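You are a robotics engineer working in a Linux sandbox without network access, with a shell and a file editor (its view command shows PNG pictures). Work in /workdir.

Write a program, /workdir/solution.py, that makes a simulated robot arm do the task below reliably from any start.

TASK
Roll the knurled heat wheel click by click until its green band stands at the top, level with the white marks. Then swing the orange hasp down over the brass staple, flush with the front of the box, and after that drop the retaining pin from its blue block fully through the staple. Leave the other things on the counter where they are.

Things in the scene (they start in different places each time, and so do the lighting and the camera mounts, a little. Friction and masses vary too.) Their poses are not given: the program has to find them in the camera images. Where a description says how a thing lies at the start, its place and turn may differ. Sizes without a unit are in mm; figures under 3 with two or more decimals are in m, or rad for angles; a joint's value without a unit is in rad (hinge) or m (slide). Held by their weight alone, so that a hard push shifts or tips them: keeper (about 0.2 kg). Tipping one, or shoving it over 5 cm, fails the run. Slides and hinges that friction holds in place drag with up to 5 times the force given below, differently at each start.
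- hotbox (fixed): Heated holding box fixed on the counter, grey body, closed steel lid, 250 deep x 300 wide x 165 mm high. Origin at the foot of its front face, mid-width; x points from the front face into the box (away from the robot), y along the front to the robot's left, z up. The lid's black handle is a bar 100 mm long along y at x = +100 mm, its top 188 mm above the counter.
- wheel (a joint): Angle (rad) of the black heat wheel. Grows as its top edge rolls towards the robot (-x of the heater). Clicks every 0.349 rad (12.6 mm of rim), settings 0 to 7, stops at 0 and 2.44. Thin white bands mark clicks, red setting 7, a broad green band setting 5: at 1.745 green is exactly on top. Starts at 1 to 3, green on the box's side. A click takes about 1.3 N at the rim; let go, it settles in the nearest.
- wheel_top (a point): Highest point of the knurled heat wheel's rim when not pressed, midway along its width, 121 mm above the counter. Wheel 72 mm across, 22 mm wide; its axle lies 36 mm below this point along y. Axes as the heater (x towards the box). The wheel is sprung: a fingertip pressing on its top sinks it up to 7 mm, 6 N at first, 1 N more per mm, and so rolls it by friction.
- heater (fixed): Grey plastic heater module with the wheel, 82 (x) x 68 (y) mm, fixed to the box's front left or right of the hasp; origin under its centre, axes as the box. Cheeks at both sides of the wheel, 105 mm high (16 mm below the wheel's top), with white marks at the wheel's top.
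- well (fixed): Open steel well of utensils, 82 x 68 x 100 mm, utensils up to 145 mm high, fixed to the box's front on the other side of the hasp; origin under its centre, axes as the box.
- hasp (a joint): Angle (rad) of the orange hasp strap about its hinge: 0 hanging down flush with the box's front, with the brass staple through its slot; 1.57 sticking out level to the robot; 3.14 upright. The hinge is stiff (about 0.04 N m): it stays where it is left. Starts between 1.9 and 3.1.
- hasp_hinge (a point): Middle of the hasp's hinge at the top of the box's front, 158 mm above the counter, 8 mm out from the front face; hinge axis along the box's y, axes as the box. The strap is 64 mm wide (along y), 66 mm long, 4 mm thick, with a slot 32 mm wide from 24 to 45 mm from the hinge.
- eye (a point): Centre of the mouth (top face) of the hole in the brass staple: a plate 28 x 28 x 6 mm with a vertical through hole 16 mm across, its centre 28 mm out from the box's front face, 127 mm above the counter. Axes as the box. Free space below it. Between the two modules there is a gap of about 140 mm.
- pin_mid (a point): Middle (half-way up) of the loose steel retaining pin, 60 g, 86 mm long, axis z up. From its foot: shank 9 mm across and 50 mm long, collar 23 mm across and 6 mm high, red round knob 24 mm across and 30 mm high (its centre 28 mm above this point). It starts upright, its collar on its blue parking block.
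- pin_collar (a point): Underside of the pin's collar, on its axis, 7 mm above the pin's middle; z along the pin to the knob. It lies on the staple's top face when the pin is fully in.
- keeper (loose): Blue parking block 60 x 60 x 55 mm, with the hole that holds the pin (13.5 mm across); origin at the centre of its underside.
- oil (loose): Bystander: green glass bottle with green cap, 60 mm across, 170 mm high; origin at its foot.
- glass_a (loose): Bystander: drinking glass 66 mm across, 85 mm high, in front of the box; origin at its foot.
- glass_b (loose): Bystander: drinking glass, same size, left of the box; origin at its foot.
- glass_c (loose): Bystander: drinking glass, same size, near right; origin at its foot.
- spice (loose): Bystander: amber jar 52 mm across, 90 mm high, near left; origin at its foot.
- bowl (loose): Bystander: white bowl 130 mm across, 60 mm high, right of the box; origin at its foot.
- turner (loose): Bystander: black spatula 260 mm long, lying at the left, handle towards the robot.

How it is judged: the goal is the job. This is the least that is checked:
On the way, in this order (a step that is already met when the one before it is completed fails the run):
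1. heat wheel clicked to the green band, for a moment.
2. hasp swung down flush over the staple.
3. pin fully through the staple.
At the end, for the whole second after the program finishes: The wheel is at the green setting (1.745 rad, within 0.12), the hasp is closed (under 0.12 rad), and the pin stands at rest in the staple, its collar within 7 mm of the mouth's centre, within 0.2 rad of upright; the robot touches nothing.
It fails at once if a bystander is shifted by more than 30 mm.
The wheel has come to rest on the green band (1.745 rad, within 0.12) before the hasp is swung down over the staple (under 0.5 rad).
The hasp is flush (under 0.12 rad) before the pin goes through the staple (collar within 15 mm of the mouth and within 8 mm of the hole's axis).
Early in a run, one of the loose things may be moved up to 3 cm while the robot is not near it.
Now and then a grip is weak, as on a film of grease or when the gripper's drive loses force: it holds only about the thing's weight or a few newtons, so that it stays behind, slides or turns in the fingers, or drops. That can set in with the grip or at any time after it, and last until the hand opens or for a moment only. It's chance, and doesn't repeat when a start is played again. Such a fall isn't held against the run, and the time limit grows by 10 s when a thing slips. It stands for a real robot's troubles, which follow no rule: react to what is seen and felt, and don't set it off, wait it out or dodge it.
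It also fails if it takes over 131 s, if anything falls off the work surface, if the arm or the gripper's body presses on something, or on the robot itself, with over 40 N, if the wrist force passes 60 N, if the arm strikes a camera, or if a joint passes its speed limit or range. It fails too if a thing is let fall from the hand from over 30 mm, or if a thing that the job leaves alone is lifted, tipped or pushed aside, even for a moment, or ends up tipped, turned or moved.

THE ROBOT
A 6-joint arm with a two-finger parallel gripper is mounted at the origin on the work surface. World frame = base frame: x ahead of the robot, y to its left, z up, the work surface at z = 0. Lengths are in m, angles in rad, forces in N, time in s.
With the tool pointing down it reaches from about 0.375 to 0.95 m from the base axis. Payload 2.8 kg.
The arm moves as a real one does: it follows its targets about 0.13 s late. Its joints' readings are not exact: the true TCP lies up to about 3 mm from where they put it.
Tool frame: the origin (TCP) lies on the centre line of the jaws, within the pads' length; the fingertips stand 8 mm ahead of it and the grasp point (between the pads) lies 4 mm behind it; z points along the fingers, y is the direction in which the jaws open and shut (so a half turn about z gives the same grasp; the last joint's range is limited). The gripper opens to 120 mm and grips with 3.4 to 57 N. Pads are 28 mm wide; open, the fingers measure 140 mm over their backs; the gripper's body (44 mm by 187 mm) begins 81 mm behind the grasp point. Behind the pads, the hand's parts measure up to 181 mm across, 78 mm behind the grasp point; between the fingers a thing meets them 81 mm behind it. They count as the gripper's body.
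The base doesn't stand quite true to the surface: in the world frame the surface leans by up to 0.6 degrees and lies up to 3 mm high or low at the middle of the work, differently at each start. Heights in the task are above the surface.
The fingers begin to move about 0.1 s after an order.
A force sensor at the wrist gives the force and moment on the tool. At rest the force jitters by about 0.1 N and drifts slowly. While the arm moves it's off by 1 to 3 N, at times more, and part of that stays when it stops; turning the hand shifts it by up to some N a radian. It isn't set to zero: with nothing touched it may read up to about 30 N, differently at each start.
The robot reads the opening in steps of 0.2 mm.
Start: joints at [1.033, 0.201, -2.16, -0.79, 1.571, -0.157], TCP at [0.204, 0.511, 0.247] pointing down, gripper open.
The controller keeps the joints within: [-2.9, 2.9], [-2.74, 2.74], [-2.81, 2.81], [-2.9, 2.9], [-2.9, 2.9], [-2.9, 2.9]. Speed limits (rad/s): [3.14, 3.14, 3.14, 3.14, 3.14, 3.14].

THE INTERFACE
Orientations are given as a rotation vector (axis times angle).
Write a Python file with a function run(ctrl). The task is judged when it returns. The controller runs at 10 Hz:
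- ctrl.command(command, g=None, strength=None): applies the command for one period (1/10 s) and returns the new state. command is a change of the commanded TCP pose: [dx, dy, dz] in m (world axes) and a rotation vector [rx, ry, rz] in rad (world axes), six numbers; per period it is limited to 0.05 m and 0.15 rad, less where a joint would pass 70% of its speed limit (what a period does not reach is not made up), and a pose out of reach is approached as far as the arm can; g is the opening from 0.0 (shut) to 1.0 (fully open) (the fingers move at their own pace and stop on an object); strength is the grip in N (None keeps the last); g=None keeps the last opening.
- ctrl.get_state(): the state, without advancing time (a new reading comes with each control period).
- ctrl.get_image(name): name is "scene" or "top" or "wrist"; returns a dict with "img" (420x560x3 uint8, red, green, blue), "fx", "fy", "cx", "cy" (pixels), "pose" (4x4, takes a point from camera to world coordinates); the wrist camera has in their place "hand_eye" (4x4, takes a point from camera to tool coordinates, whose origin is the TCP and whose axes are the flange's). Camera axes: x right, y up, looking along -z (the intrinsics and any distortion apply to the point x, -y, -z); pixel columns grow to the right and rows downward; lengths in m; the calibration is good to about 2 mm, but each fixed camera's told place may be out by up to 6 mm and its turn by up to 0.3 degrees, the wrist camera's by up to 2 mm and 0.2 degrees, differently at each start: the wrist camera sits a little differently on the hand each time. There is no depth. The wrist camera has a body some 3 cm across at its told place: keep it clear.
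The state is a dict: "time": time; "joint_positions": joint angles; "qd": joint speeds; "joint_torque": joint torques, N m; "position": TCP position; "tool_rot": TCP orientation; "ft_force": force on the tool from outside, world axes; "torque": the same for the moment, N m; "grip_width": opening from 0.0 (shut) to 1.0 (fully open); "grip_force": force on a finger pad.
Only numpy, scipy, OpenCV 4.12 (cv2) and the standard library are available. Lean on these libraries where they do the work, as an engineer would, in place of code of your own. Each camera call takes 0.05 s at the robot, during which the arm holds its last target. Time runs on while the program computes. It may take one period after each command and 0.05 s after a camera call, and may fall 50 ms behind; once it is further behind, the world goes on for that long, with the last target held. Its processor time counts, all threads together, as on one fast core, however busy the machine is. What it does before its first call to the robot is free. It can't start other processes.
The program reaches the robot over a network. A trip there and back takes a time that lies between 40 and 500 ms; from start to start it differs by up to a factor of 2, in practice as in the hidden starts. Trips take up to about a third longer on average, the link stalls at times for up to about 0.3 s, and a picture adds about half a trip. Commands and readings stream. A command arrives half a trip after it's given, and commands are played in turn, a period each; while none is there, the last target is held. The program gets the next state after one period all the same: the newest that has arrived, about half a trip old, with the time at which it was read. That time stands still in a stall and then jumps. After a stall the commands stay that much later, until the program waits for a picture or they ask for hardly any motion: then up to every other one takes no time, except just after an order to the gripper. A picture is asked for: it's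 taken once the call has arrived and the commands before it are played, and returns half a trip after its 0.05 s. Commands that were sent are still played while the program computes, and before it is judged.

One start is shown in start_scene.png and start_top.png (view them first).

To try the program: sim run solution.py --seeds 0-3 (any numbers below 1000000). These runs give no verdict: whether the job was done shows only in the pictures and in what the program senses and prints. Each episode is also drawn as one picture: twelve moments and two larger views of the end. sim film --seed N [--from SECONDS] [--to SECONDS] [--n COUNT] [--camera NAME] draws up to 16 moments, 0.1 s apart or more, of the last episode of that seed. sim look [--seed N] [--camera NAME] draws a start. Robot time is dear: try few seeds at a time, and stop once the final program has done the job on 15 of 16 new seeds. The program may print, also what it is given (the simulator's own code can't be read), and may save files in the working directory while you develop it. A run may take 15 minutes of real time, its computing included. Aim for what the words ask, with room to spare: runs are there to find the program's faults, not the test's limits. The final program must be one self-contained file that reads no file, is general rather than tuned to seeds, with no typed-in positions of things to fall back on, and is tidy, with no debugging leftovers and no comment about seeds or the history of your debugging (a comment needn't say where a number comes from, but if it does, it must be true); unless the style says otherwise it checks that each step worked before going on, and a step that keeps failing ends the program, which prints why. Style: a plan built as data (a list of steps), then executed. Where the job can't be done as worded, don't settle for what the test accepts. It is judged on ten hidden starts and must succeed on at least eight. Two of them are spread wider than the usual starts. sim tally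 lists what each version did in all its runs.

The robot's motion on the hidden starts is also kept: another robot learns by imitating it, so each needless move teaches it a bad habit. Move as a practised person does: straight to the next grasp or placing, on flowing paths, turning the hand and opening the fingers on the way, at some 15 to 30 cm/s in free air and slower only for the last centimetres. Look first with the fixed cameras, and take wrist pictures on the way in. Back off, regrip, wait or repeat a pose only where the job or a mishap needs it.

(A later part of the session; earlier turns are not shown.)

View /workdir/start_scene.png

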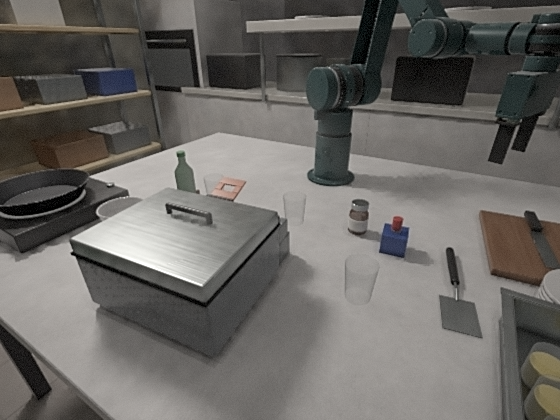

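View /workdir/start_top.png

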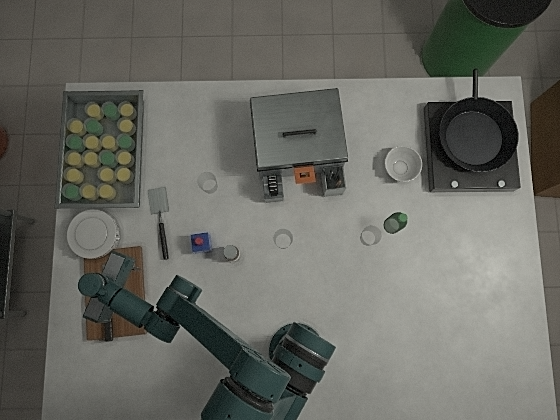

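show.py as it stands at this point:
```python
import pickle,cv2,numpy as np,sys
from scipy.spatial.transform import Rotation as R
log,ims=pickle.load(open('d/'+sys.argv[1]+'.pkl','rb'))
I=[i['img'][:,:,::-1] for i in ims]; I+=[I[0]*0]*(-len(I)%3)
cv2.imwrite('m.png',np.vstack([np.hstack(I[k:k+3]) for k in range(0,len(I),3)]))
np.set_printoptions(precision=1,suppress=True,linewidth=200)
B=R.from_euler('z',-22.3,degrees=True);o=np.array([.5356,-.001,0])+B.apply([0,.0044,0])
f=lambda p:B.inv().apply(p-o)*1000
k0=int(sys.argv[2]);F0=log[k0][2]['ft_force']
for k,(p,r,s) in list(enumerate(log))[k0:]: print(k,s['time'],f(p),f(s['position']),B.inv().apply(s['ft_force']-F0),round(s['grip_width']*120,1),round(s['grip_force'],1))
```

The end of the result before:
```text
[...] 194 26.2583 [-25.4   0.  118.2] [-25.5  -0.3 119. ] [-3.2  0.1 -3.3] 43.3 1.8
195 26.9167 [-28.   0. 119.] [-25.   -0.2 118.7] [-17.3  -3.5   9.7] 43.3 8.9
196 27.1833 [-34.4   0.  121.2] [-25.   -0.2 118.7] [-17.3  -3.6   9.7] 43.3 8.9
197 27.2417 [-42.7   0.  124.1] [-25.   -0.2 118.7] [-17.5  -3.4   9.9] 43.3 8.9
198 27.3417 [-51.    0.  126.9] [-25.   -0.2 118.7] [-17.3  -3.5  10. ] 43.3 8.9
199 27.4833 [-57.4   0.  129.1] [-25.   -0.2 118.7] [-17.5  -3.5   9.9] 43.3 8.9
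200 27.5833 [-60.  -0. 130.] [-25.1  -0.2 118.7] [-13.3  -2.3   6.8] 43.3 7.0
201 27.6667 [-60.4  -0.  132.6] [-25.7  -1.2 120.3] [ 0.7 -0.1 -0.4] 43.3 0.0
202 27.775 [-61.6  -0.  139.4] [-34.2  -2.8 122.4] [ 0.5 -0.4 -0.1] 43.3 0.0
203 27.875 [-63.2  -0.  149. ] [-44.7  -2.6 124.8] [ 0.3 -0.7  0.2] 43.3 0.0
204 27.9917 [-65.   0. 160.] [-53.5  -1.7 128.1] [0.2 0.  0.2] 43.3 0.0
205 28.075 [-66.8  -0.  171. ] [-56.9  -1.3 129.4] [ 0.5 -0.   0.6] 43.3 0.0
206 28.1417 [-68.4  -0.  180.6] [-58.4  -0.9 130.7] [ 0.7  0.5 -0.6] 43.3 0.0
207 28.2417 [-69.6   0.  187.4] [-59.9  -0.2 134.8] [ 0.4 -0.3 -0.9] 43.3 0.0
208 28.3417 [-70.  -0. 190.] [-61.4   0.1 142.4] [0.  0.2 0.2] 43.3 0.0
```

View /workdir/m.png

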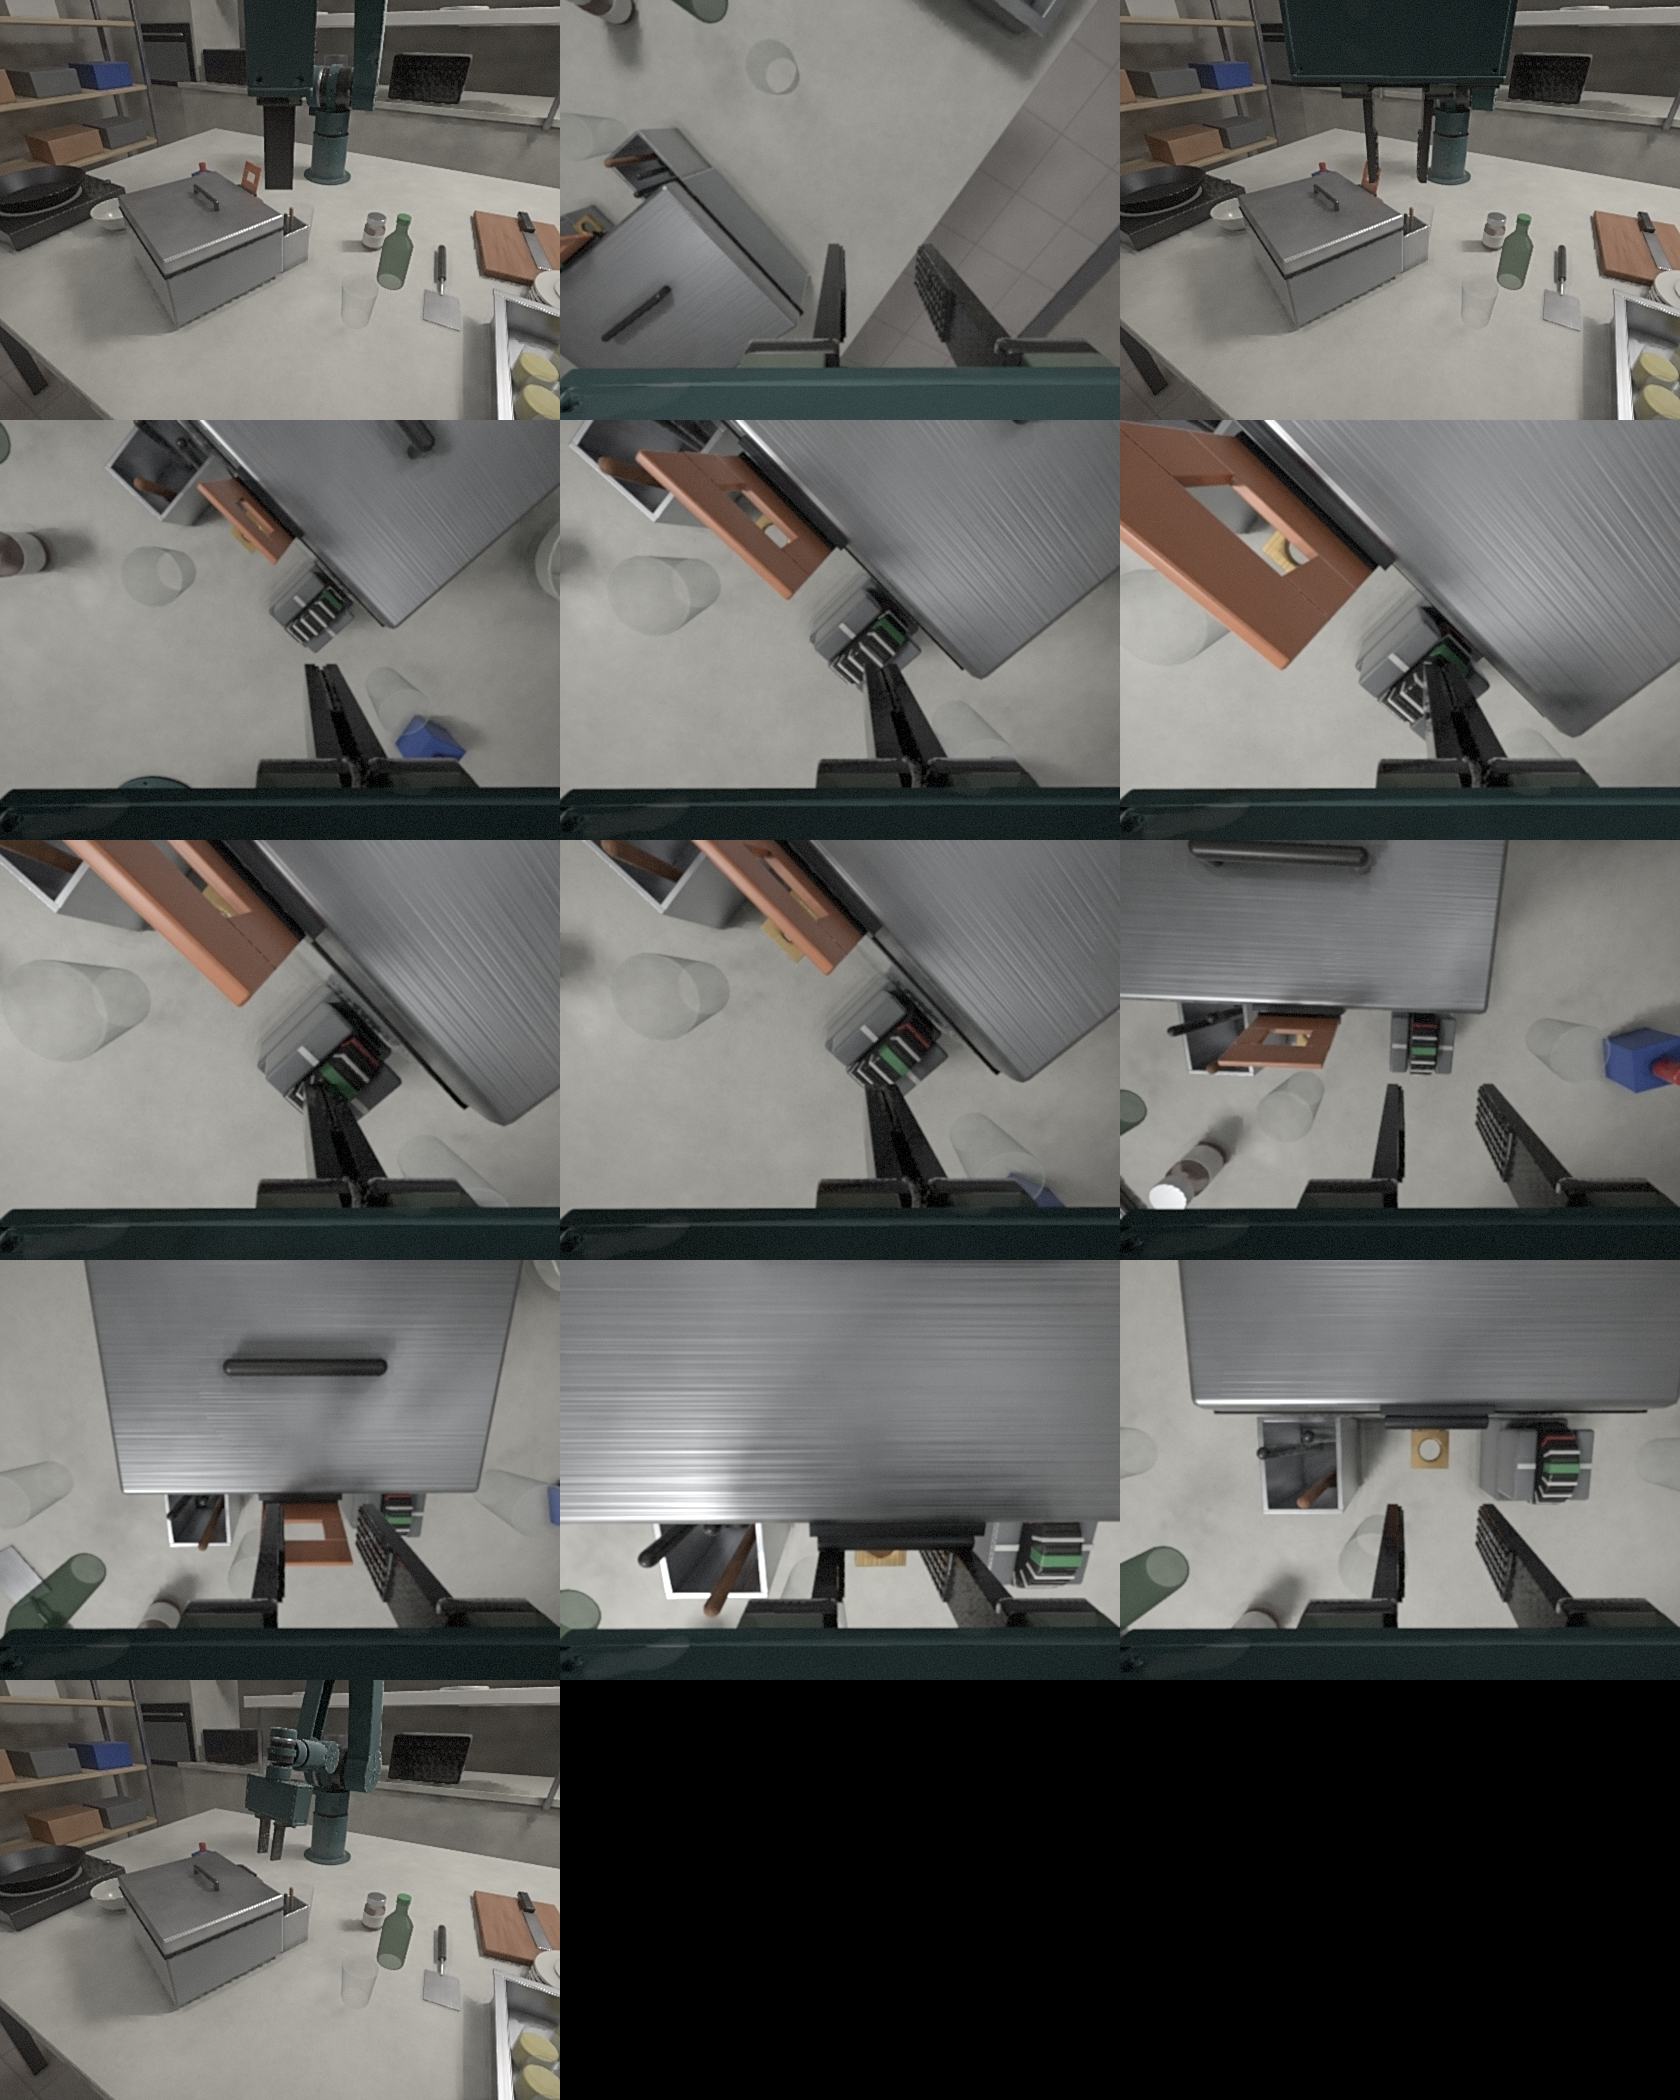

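```bash
cd /workdir; cat >> tri.py <<'E'
off[10]=off[11]=(0,0,0)
tri('pin',(10,306*3+1,216*3+1),(11,314*3+1,246*3+1))
onz('pin',92,11,(314*3+1,246*3+1))
E
python3 tri.py | tail -2
for s in 6 7 8 9 10 11 12 13 14 15 16 17; do sim look --seed $s --camera top >/dev/null; done; python3 -c "
import cv2,numpy as np
ims=[cv2.imread(f'pics/look_{i}.png')[40:340,60:500] for i in range(9,21)]
cv2.imwrite('m.png',np.vstack([np.hstack(ims[k:k+4]) for k in (0,4,8)]))
"
```

View /workdir/m.png

```text
pin [ -65.  -394.1   90.6] [0. 0.]
pin [array([ -64.4, -394. ,   92. ])]
```

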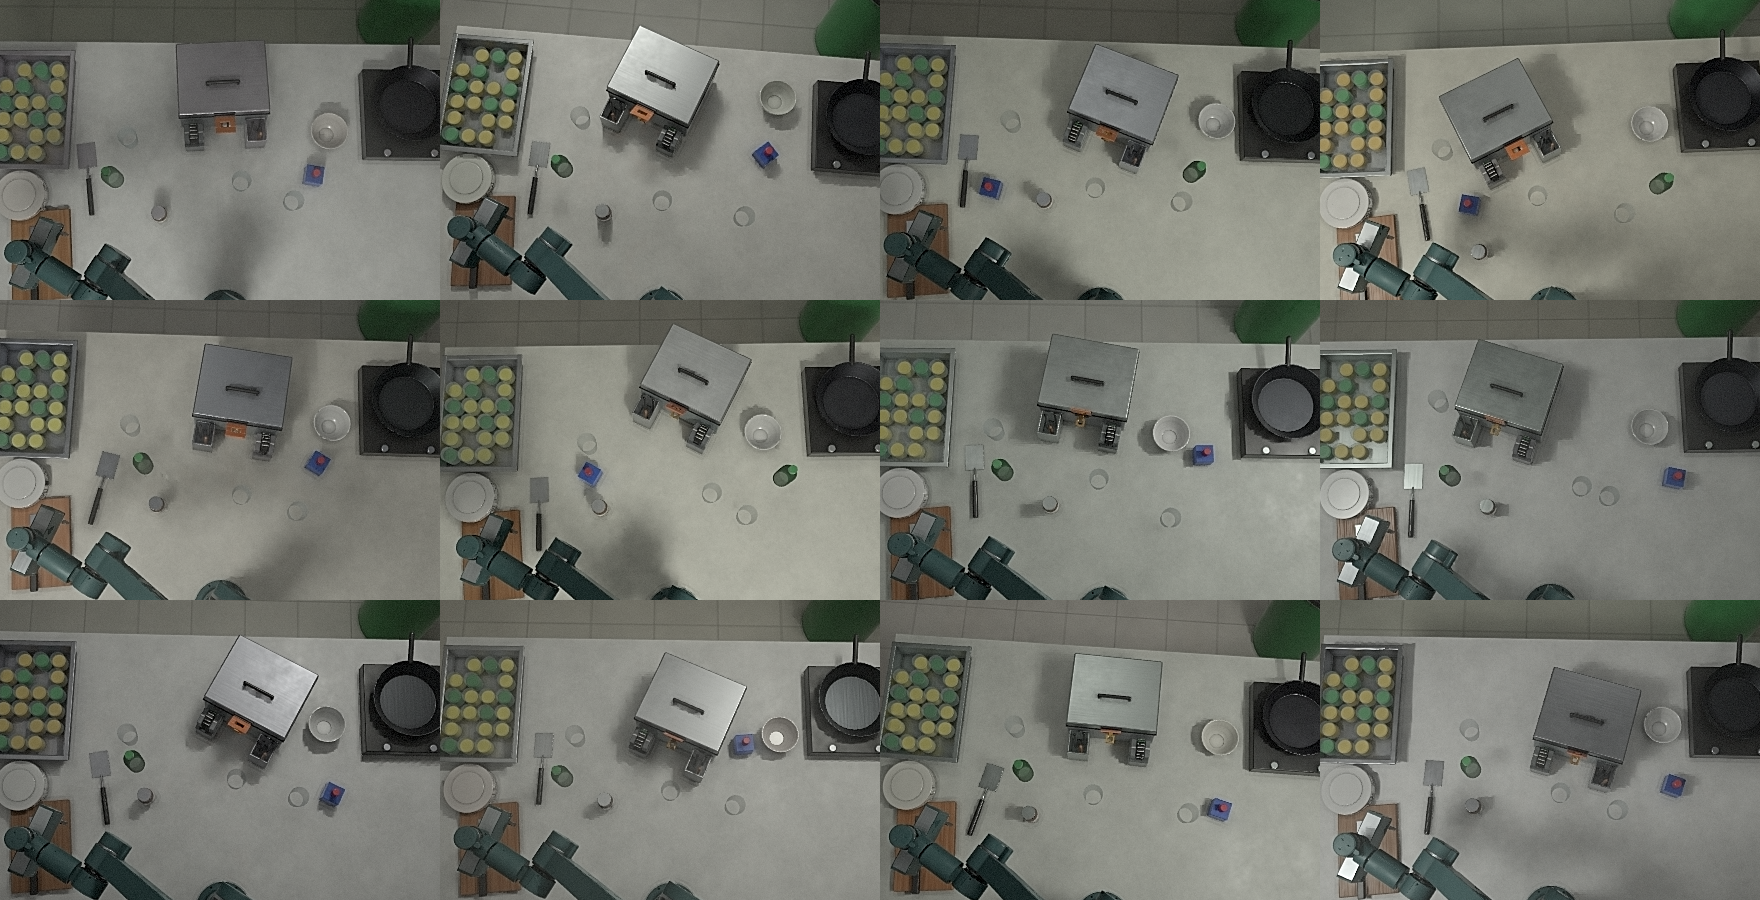

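```bash
cd /workdir; cat plib.py > probe.py; cat >> probe.py <<'E'
def run(c):
    a=A(c); yaw=np.radians(-22.3); B=Rot.from_euler('z',yaw); o=np.array([.5356,-.001,0])+B.apply([0,.0044,0])
    W=lambda x,y,z:o+B.apply([x,y,z])/1000
    R0=a.down(yaw,0)
    a.go(W(-40,0,260),R0,2.5,g=.36)
    a.go(W(12,0,245),R0,.6)
    a.go(W(12,0,215),R0,.5)
    for ph in np.linspace(3.1,0.02,30):
        d=np.array([-np.sin(ph),-np.cos(ph)]); n=np.array([-np.cos(ph),np.sin(ph)])
        t=.16*np.clip(1-ph/1.5,0,1)
        c0=np.array([-8,158])+d*52+n*2
        tip=c0+14*np.clip((np.pi/2-ph)*-2.5,-1,1)*np.array([np.cos(t),np.sin(t)])+8*np.array([-np.sin(t),np.cos(t)])
        a.step(W(tip[0],0,tip[1]),a.down(yaw,t))
    p=a.p.copy()
    a.wait(7)
    for k in range(1,4): a.step(p+B.apply([.0006*k,0,0]),a.R); a.wait(5)
    a.go(W(-60,0,130),a.R,.6); a.go(W(-85,0,190),a.down(yaw,.16),.8); a.pic()
    a.go(W(-80,-398.4,180),R0,2); a.pic()
    a.go(W(-69.5,-398.4,75),R0,1); a.wait(8,0,25); a.pic()
    a.go(W(-69.5,-398.4,250),R0,1.5); a.pic()
    a.go(W(-50,0,235),R0,2); a.pic()
    a.go(W(-33,0,212),R0,1); a.pic()
    a.go(W(-33,0,150),R0,1.5); a.wait(3); a.pic(); a.wait(5,.36)
    a.go(W(-70,0,220),R0,1); a.pic()
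    a.save('c')
E
sim run probe.py --seeds 0; python3 show.py c 55 | awk 'NR<40 || (NR>80 && NR<125) || NR>160'
```

View /workdir/m.png

```text
seed 0: ran (29.19 s)
  peaks (forces smoothed over 0.04 s; joint_speed as a share of its limit): {'wrist_N': 6.72, 'joint_speed': 0.25}
seed 0 drawn, picture: /workdir/pics/film_4_0.png
1 run
55 5.3417 [-69.2   0.  142.7] [-50.1   0.5 179. ] [0. 0. 0.] 43.3 1.3
56 5.4167 [-66.6   0.  137.7] [-53.9   0.5 174.6] [-0.6  0.2 -0.6] 43.3 1.2
57 5.6 [-63.5  -0.  133. ] [-59.6   0.7 166. ] [ 0.7 -0.8  2.7] 43.3 1.9
58 5.7167 [-60.    0.  128.7] [-64.6   1.2 158.7] [ 0.  -0.7  2.2] 43.3 1.6
59 5.75 [-56.    0.  124.8] [-65.7   1.2 156.7] [-0.4 -0.3  2.1] 43.3 1.6
60 5.85 [-51.7  -0.  121.3] [-68.5   1.3 150.9] [-1.3 -0.1  1.5] 43.3 1.5
61 6.0083 [-47.    0.  118.3] [-68.2   1.3 142.2] [-2.2  0.4  2. ] 43.3 1.4
62 6.1083 [-42.    0.  115.8] [-65.9   1.4 137.2] [-2.5  0.1  1.9] 43.3 1.4
63 6.175 [-36.9  -0.  113.9] [-64.    1.4 133.9] [-2.9 -0.3  2.5] 43.3 1.4
64 6.2917 [-31.5  -0.  112.5] [-60.9   1.5 128.4] [-3.4 -0.8  2.1] 43.3 1.4
65 6.4 [-26.1   0.  111.7] [-58.8   1.5 123.2] [-3.6 -0.1  1.5] 43.3 1.4
66 6.5 [-26.1   0.  111.7] [-56.9   1.3 118.7] [-4.9  0.1  1.1] 43.3 1.3
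67 6.6167 [-26.1   0.  111.7] [-51.3   1.4 115. ] [-6.1 -0.1 -1.3] 43.3 1.4
68 6.6833 [-26.1   0.  111.7] [-47.8   1.5 113.2] [-5.9 -0.4 -2.5] 43.3 1.4
69 6.8 [-26.1   0.  111.7] [-40.9   1.4 111.1] [-7.4  0.2 -4.5] 43.3 1.5
70 6.9 [-26.1   0.  111.7] [-33.9   1.1 110.7] [-7.2  0.6 -3.6] 43.3 1.6
71 6.9833 [-26.1   0.  111.7] [-29.1   0.8 110.4] [-6.4  1.7 -4.7] 43.3 1.6
72 7.1 [-26.1   0.  111.7] [-26.7   0.5 110.6] [-6.7  2.1 -4.8] 43.3 1.6
73 7.1583 [-25.5   0.  111.7] [-26.4   0.3 110.9] [-6.7  2.1 -4.6] 43.3 1.6
74 7.2417 [-25.5   0.  111.7] [-26.1   0.1 111.1] [-6.5  2.2 -5.1] 43.3 1.6
75 7.4167 [-25.5   0.  111.7] [-25.8   0.  111.2] [-6.8  2.2 -5.4] 43.3 1.6
76 7.5167 [-25.5   0.  111.7] [-25.7  -0.1 111.3] [-6.5  2.1 -4.9] 43.3 1.6
77 7.5917 [-25.5   0.  111.7] [-25.5  -0.1 111.3] [-6.6  2.3 -5.1] 43.3 1.6
78 7.7167 [-25.5   0.  111.7] [-24.8  -0.3 111.6] [-6.2  2.1 -5.3] 43.3 1.6
79 7.8167 [-24.9  -0.  111.7] [-24.8  -0.3 111.6] [-6.6  2.2 -5.5] 43.3 1.6
80 7.9083 [-24.9  -0.  111.7] [-24.8  -0.3 111.6] [-6.5  1.9 -5.6] 43.3 1.6
81 8.0 [-24.9  -0.  111.7] [-24.8  -0.3 111.6] [-6.6  2.1 -5.5] 43.3 1.6
82 8.1 [-24.9  -0.  111.7] [-24.8  -0.3 111.6] [-6.4  2.3 -5.5] 43.3 1.6
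83 8.2 [-24.9  -0.  111.7] [-24.8  -0.3 111.6] [-6.4  2.  -5.7] 43.3 1.6
84 8.3083 [-24.9  -0.  111.7] [-24.3  -0.4 111.8] [-6.6  1.2 -5.4] 43.3 1.7
85 8.3583 [-24.3  -0.  111.7] [-24.1  -0.4 111.9] [-6.4  0.7 -5.6] 43.3 1.7
86 8.4583 [-24.3  -0.  111.7] [-23.8  -0.3 111.8] [-6.4  1.  -4.4] 43.3 1.6
87 8.6083 [-24.3  -0.  111.7] [-23.7  -0.3 111.8] [-6.4  0.7 -4.2] 43.3 1.6
88 8.7083 [-24.3  -0.  111.7] [-23.7  -0.3 111.8] [-6.3  0.7 -4.3] 43.3 1.6
89 8.8 [-24.3  -0.  111.7] [-23.7  -0.3 111.8] [-6.3  0.8 -4.2] 43.3 1.6
90 8.9083 [-24.3  -0.  111.7] [-23.7  -0.4 111.8] [-6.1  0.8 -2.8] 43.3 1.4
91 9.0167 [-27.   -0.  113.1] [-23.6  -0.4 111.7] [-8.9  1.  -0.4] 43.3 2.9
92 9.1167 [-33.6  -0.  116.5] [-23.6  -0.4 111.7] [-9.3  0.7 -0.2] 43.3 3.0
93 9.2083 [-42.2   0.  120.9] [-23.6  -0.4 111.7] [-9.5  0.7 -0. ] 43.3 3.1
135 14.775 [ -69.5 -398.4   75. ] [ -72.9 -403.3  136.5] [-2.8 -0.2 -1.2] 43.3 0.0
136 14.9583 [ -69.5 -398.4   75. ] [ -70.9 -403.6  107.8] [-3.4 -0.3 -1.7] 43.3 0.0
137 15.025 [ -69.5 -398.4   75. ] [ -71.  -403.    97.8] [-3.4 -0.6 -2.8] 43.3 0.0
138 15.1333 [ -69.5 -398.4   75. ] [ -71.7 -401.6   84.2] [-4.3 -0.1 -2.7] 43.3 0.0
139 15.2333 [ -69.5 -398.4   75. ] [ -72.3 -400.6   75.9] [-3.2 -0.  -3.3] 43.3 0.0
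140 15.3333 [ -69.5 -398.4   75. ] [ -70.7 -400.3   73.9] [-3.2 -0.  -2.7] 41.1 0.0
141 15.4333 [ -69.5 -398.4   75. ] [ -69.6 -399.8   74.3] [-3.3 -0.3 -2.8] 23.5 25.0
142 15.5583 [ -69.5 -398.4   75. ] [ -69.  -399.2   74.5] [-3.1 -0.5 -2.8] 23.5 25.0
143 16.3417 [ -69.5 -398.4   77.2] [ -68.6 -398.9   74.8] [-3.  -0.1 -3.1] 23.5 25.0
144 16.4 [ -69.5 -398.4   83.5] [ -68.6 -398.9   74.8] [-3.2 -0.1 -3. ] 23.5 25.0
145 16.4917 [ -69.5 -398.4   93.2] [ -68.6 -398.9   74.8] [-3.1 -0.1 -2.9] 23.5 25.0
146 16.6417 [ -69.5 -398.4  105.7] [ -68.6 -398.9   74.8] [-3.2  0.1 -2.8] 23.5 25.0
147 16.75 [ -69.5 -398.4  120.4] [ -68.6 -398.9   74.8] [-3.4  0.1 -2.9] 23.5 25.0
148 16.8 [ -69.5 -398.4  136.6] [ -68.6 -398.9   74.8] [-3.   0.  -2.7] 23.5 25.0
149 16.8833 [ -69.5 -398.4  153.8] [ -68.9 -398.8   75.3] [-2.7 -0.1 -3.7] 23.5 25.0
150 17.0417 [ -69.5 -398.4  171.2] [ -68.1 -399.2   87. ] [-2.9 -0.4 -2.3] 23.5 25.0
151 17.1333 [ -69.5 -398.4  188.4] [ -67.7 -399.5   97.4] [-3.2  0.2 -2.2] 23.5 25.0
152 17.1917 [ -69.5 -398.4  204.6] [ -67.9 -399.4  104.8] [-2.8 -0.3 -3.2] 23.5 25.0
153 17.2917 [ -69.5 -398.4  219.3] [ -69.1 -398.6  118.7] [-3.4 -0.4 -3.1] 23.5 25.0
154 17.4167 [ -69.5 -398.4  231.8] [ -71.3 -397.2  134.9] [-4.  -0.4 -4.7] 23.5 25.0
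155 17.525 [ -69.5 -398.4  241.5] [ -71.7 -396.9  151.5] [-3.6  0.8 -4.1] 23.5 25.0
156 17.6417 [ -69.5 -398.4  247.8] [ -71.5 -397.   171.6] [-2.7  0.8 -3.5] 23.5 25.0
157 17.7333 [ -69.5 -398.4  250. ] [ -71.5 -397.   187. ] [-3.7  0.1 -3.1] 23.5 25.0
158 18.4833 [ -69.4 -395.5  249.9] [ -69.9 -398.1  248.2] [-3.  -0.4 -3.1] 23.5 25.0
159 18.625 [ -69.  -387.2  249.6] [ -69.5 -398.4  248.8] [-3.2 -0.  -3.3] 23.5 25.0
160 18.725 [ -68.3 -374.2  249.1] [ -69.3 -398.5  249.1] [-3.3  0.  -2.9] 23.5 25.0
161 18.8333 [ -67.5 -357.   248.4] [ -69.2 -398.6  249.3] [-3.4  0.1 -2.8] 23.5 25.0
162 18.9083 [ -66.5 -336.1  247.7] [ -69.1 -398.5  249.4] [-3.1 -0.5 -3.1] 23.5 25.0
163 19.0083 [ -65.3 -312.3  246.8] [ -68.3 -397.1  250.1] [-3.2 -0.3 -3.2] 23.5 25.0
164 19.1333 [ -64.  -286.2  245.8] [ -66.5 -393.2  251.6] [-3.1 -1.1 -2.7] 23.5 25.0
165 19.2167 [ -62.6 -258.2  244.7] [ -66.  -385.1  251.5] [-3.5 -0.4 -1.6] 23.5 25.0
166 19.3417 [ -61.2 -229.   243.6] [ -67.1 -365.6  248.6] [-3.3 -1.  -4.2] 23.5 25.0
167 19.4333 [ -59.8 -199.2  242.5] [ -66.7 -348.1  247.4] [-3.6 -0.3 -2.8] 23.5 25.0
168 19.5333 [ -58.3 -169.4  241.4] [ -65.7 -326.2  246.6] [-3.5 -0.9 -2.8] 23.5 25.0
169 19.6083 [ -56.9 -140.2  240.3] [ -64.6 -308.   246. ] [-3.   0.6 -3.7] 23.5 25.0
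170 19.6833 [ -55.5 -112.2  239.2] [ -63.6 -288.5  245.3] [-3.7  0.1 -3.7] 23.5 25.0
171 19.7833 [-54.2 -86.1 238.2] [ -62.3 -260.9  244.3] [-2.9 -0.2 -3.1] 23.5 25.0
172 19.925 [-53.  -62.2 237.3] [ -60.3 -219.9  243.4] [-3.5 -0.8 -2.7] 23.5 25.0
173 20.0417 [-52.  -41.4 236.6] [ -58.9 -185.3  244.1] [-3.1 -0.6 -2. ] 23.5 25.0
174 20.1083 [-51.2 -24.2 235.9] [ -60.5 -165.4  241.3] [-2.  -0.9 -3.2] 23.5 25.0
175 20.2417 [-50.5 -11.2 235.4] [ -59.4 -127.4  239.4] [-3.6 -0.4 -2.7] 23.5 25.0
176 20.3417 [-50.1  -2.9 235.1] [ -58.2 -100.6  238.4] [-2.8 -0.2 -3.1] 23.5 25.0
177 20.4417 [-50.   0. 235.] [-57.1 -75.8 237.4] [-3.4  1.  -2.3] 23.5 25.0
178 21.225 [-49.5   0.  234.4] [-49.9  -0.6 234.4] [-2.8 -0.1 -2.8] 23.5 25.0
215 26.4 [-51.5  -0.  185. ] [-32.6  -0.2 149.2] [-3.2 -0.3 -2.4] 43.3 0.0
216 26.5333 [-57.   -0.  195.4] [-32.6  -0.1 149.2] [-3.1 -0.1 -2.3] 43.3 0.0
217 26.575 [-62.   -0.  204.9] [-32.6  -0.2 149.2] [-3.  -0.2 -2.3] 43.3 0.0
218 26.6583 [-66.2   0.  212.7] [-33.4  -0.4 149. ] [-3.2  0.6 -2.9] 43.3 0.0
219 26.775 [-69.   0. 218.] [-36.3  -1.1 154.3] [-3.2 -0.4 -3.1] 43.3 0.0
220 26.9167 [-70.  -0. 220.] [-41.   -2.3 167.1] [-3.1  0.4 -2.7] 43.3 0.0
```

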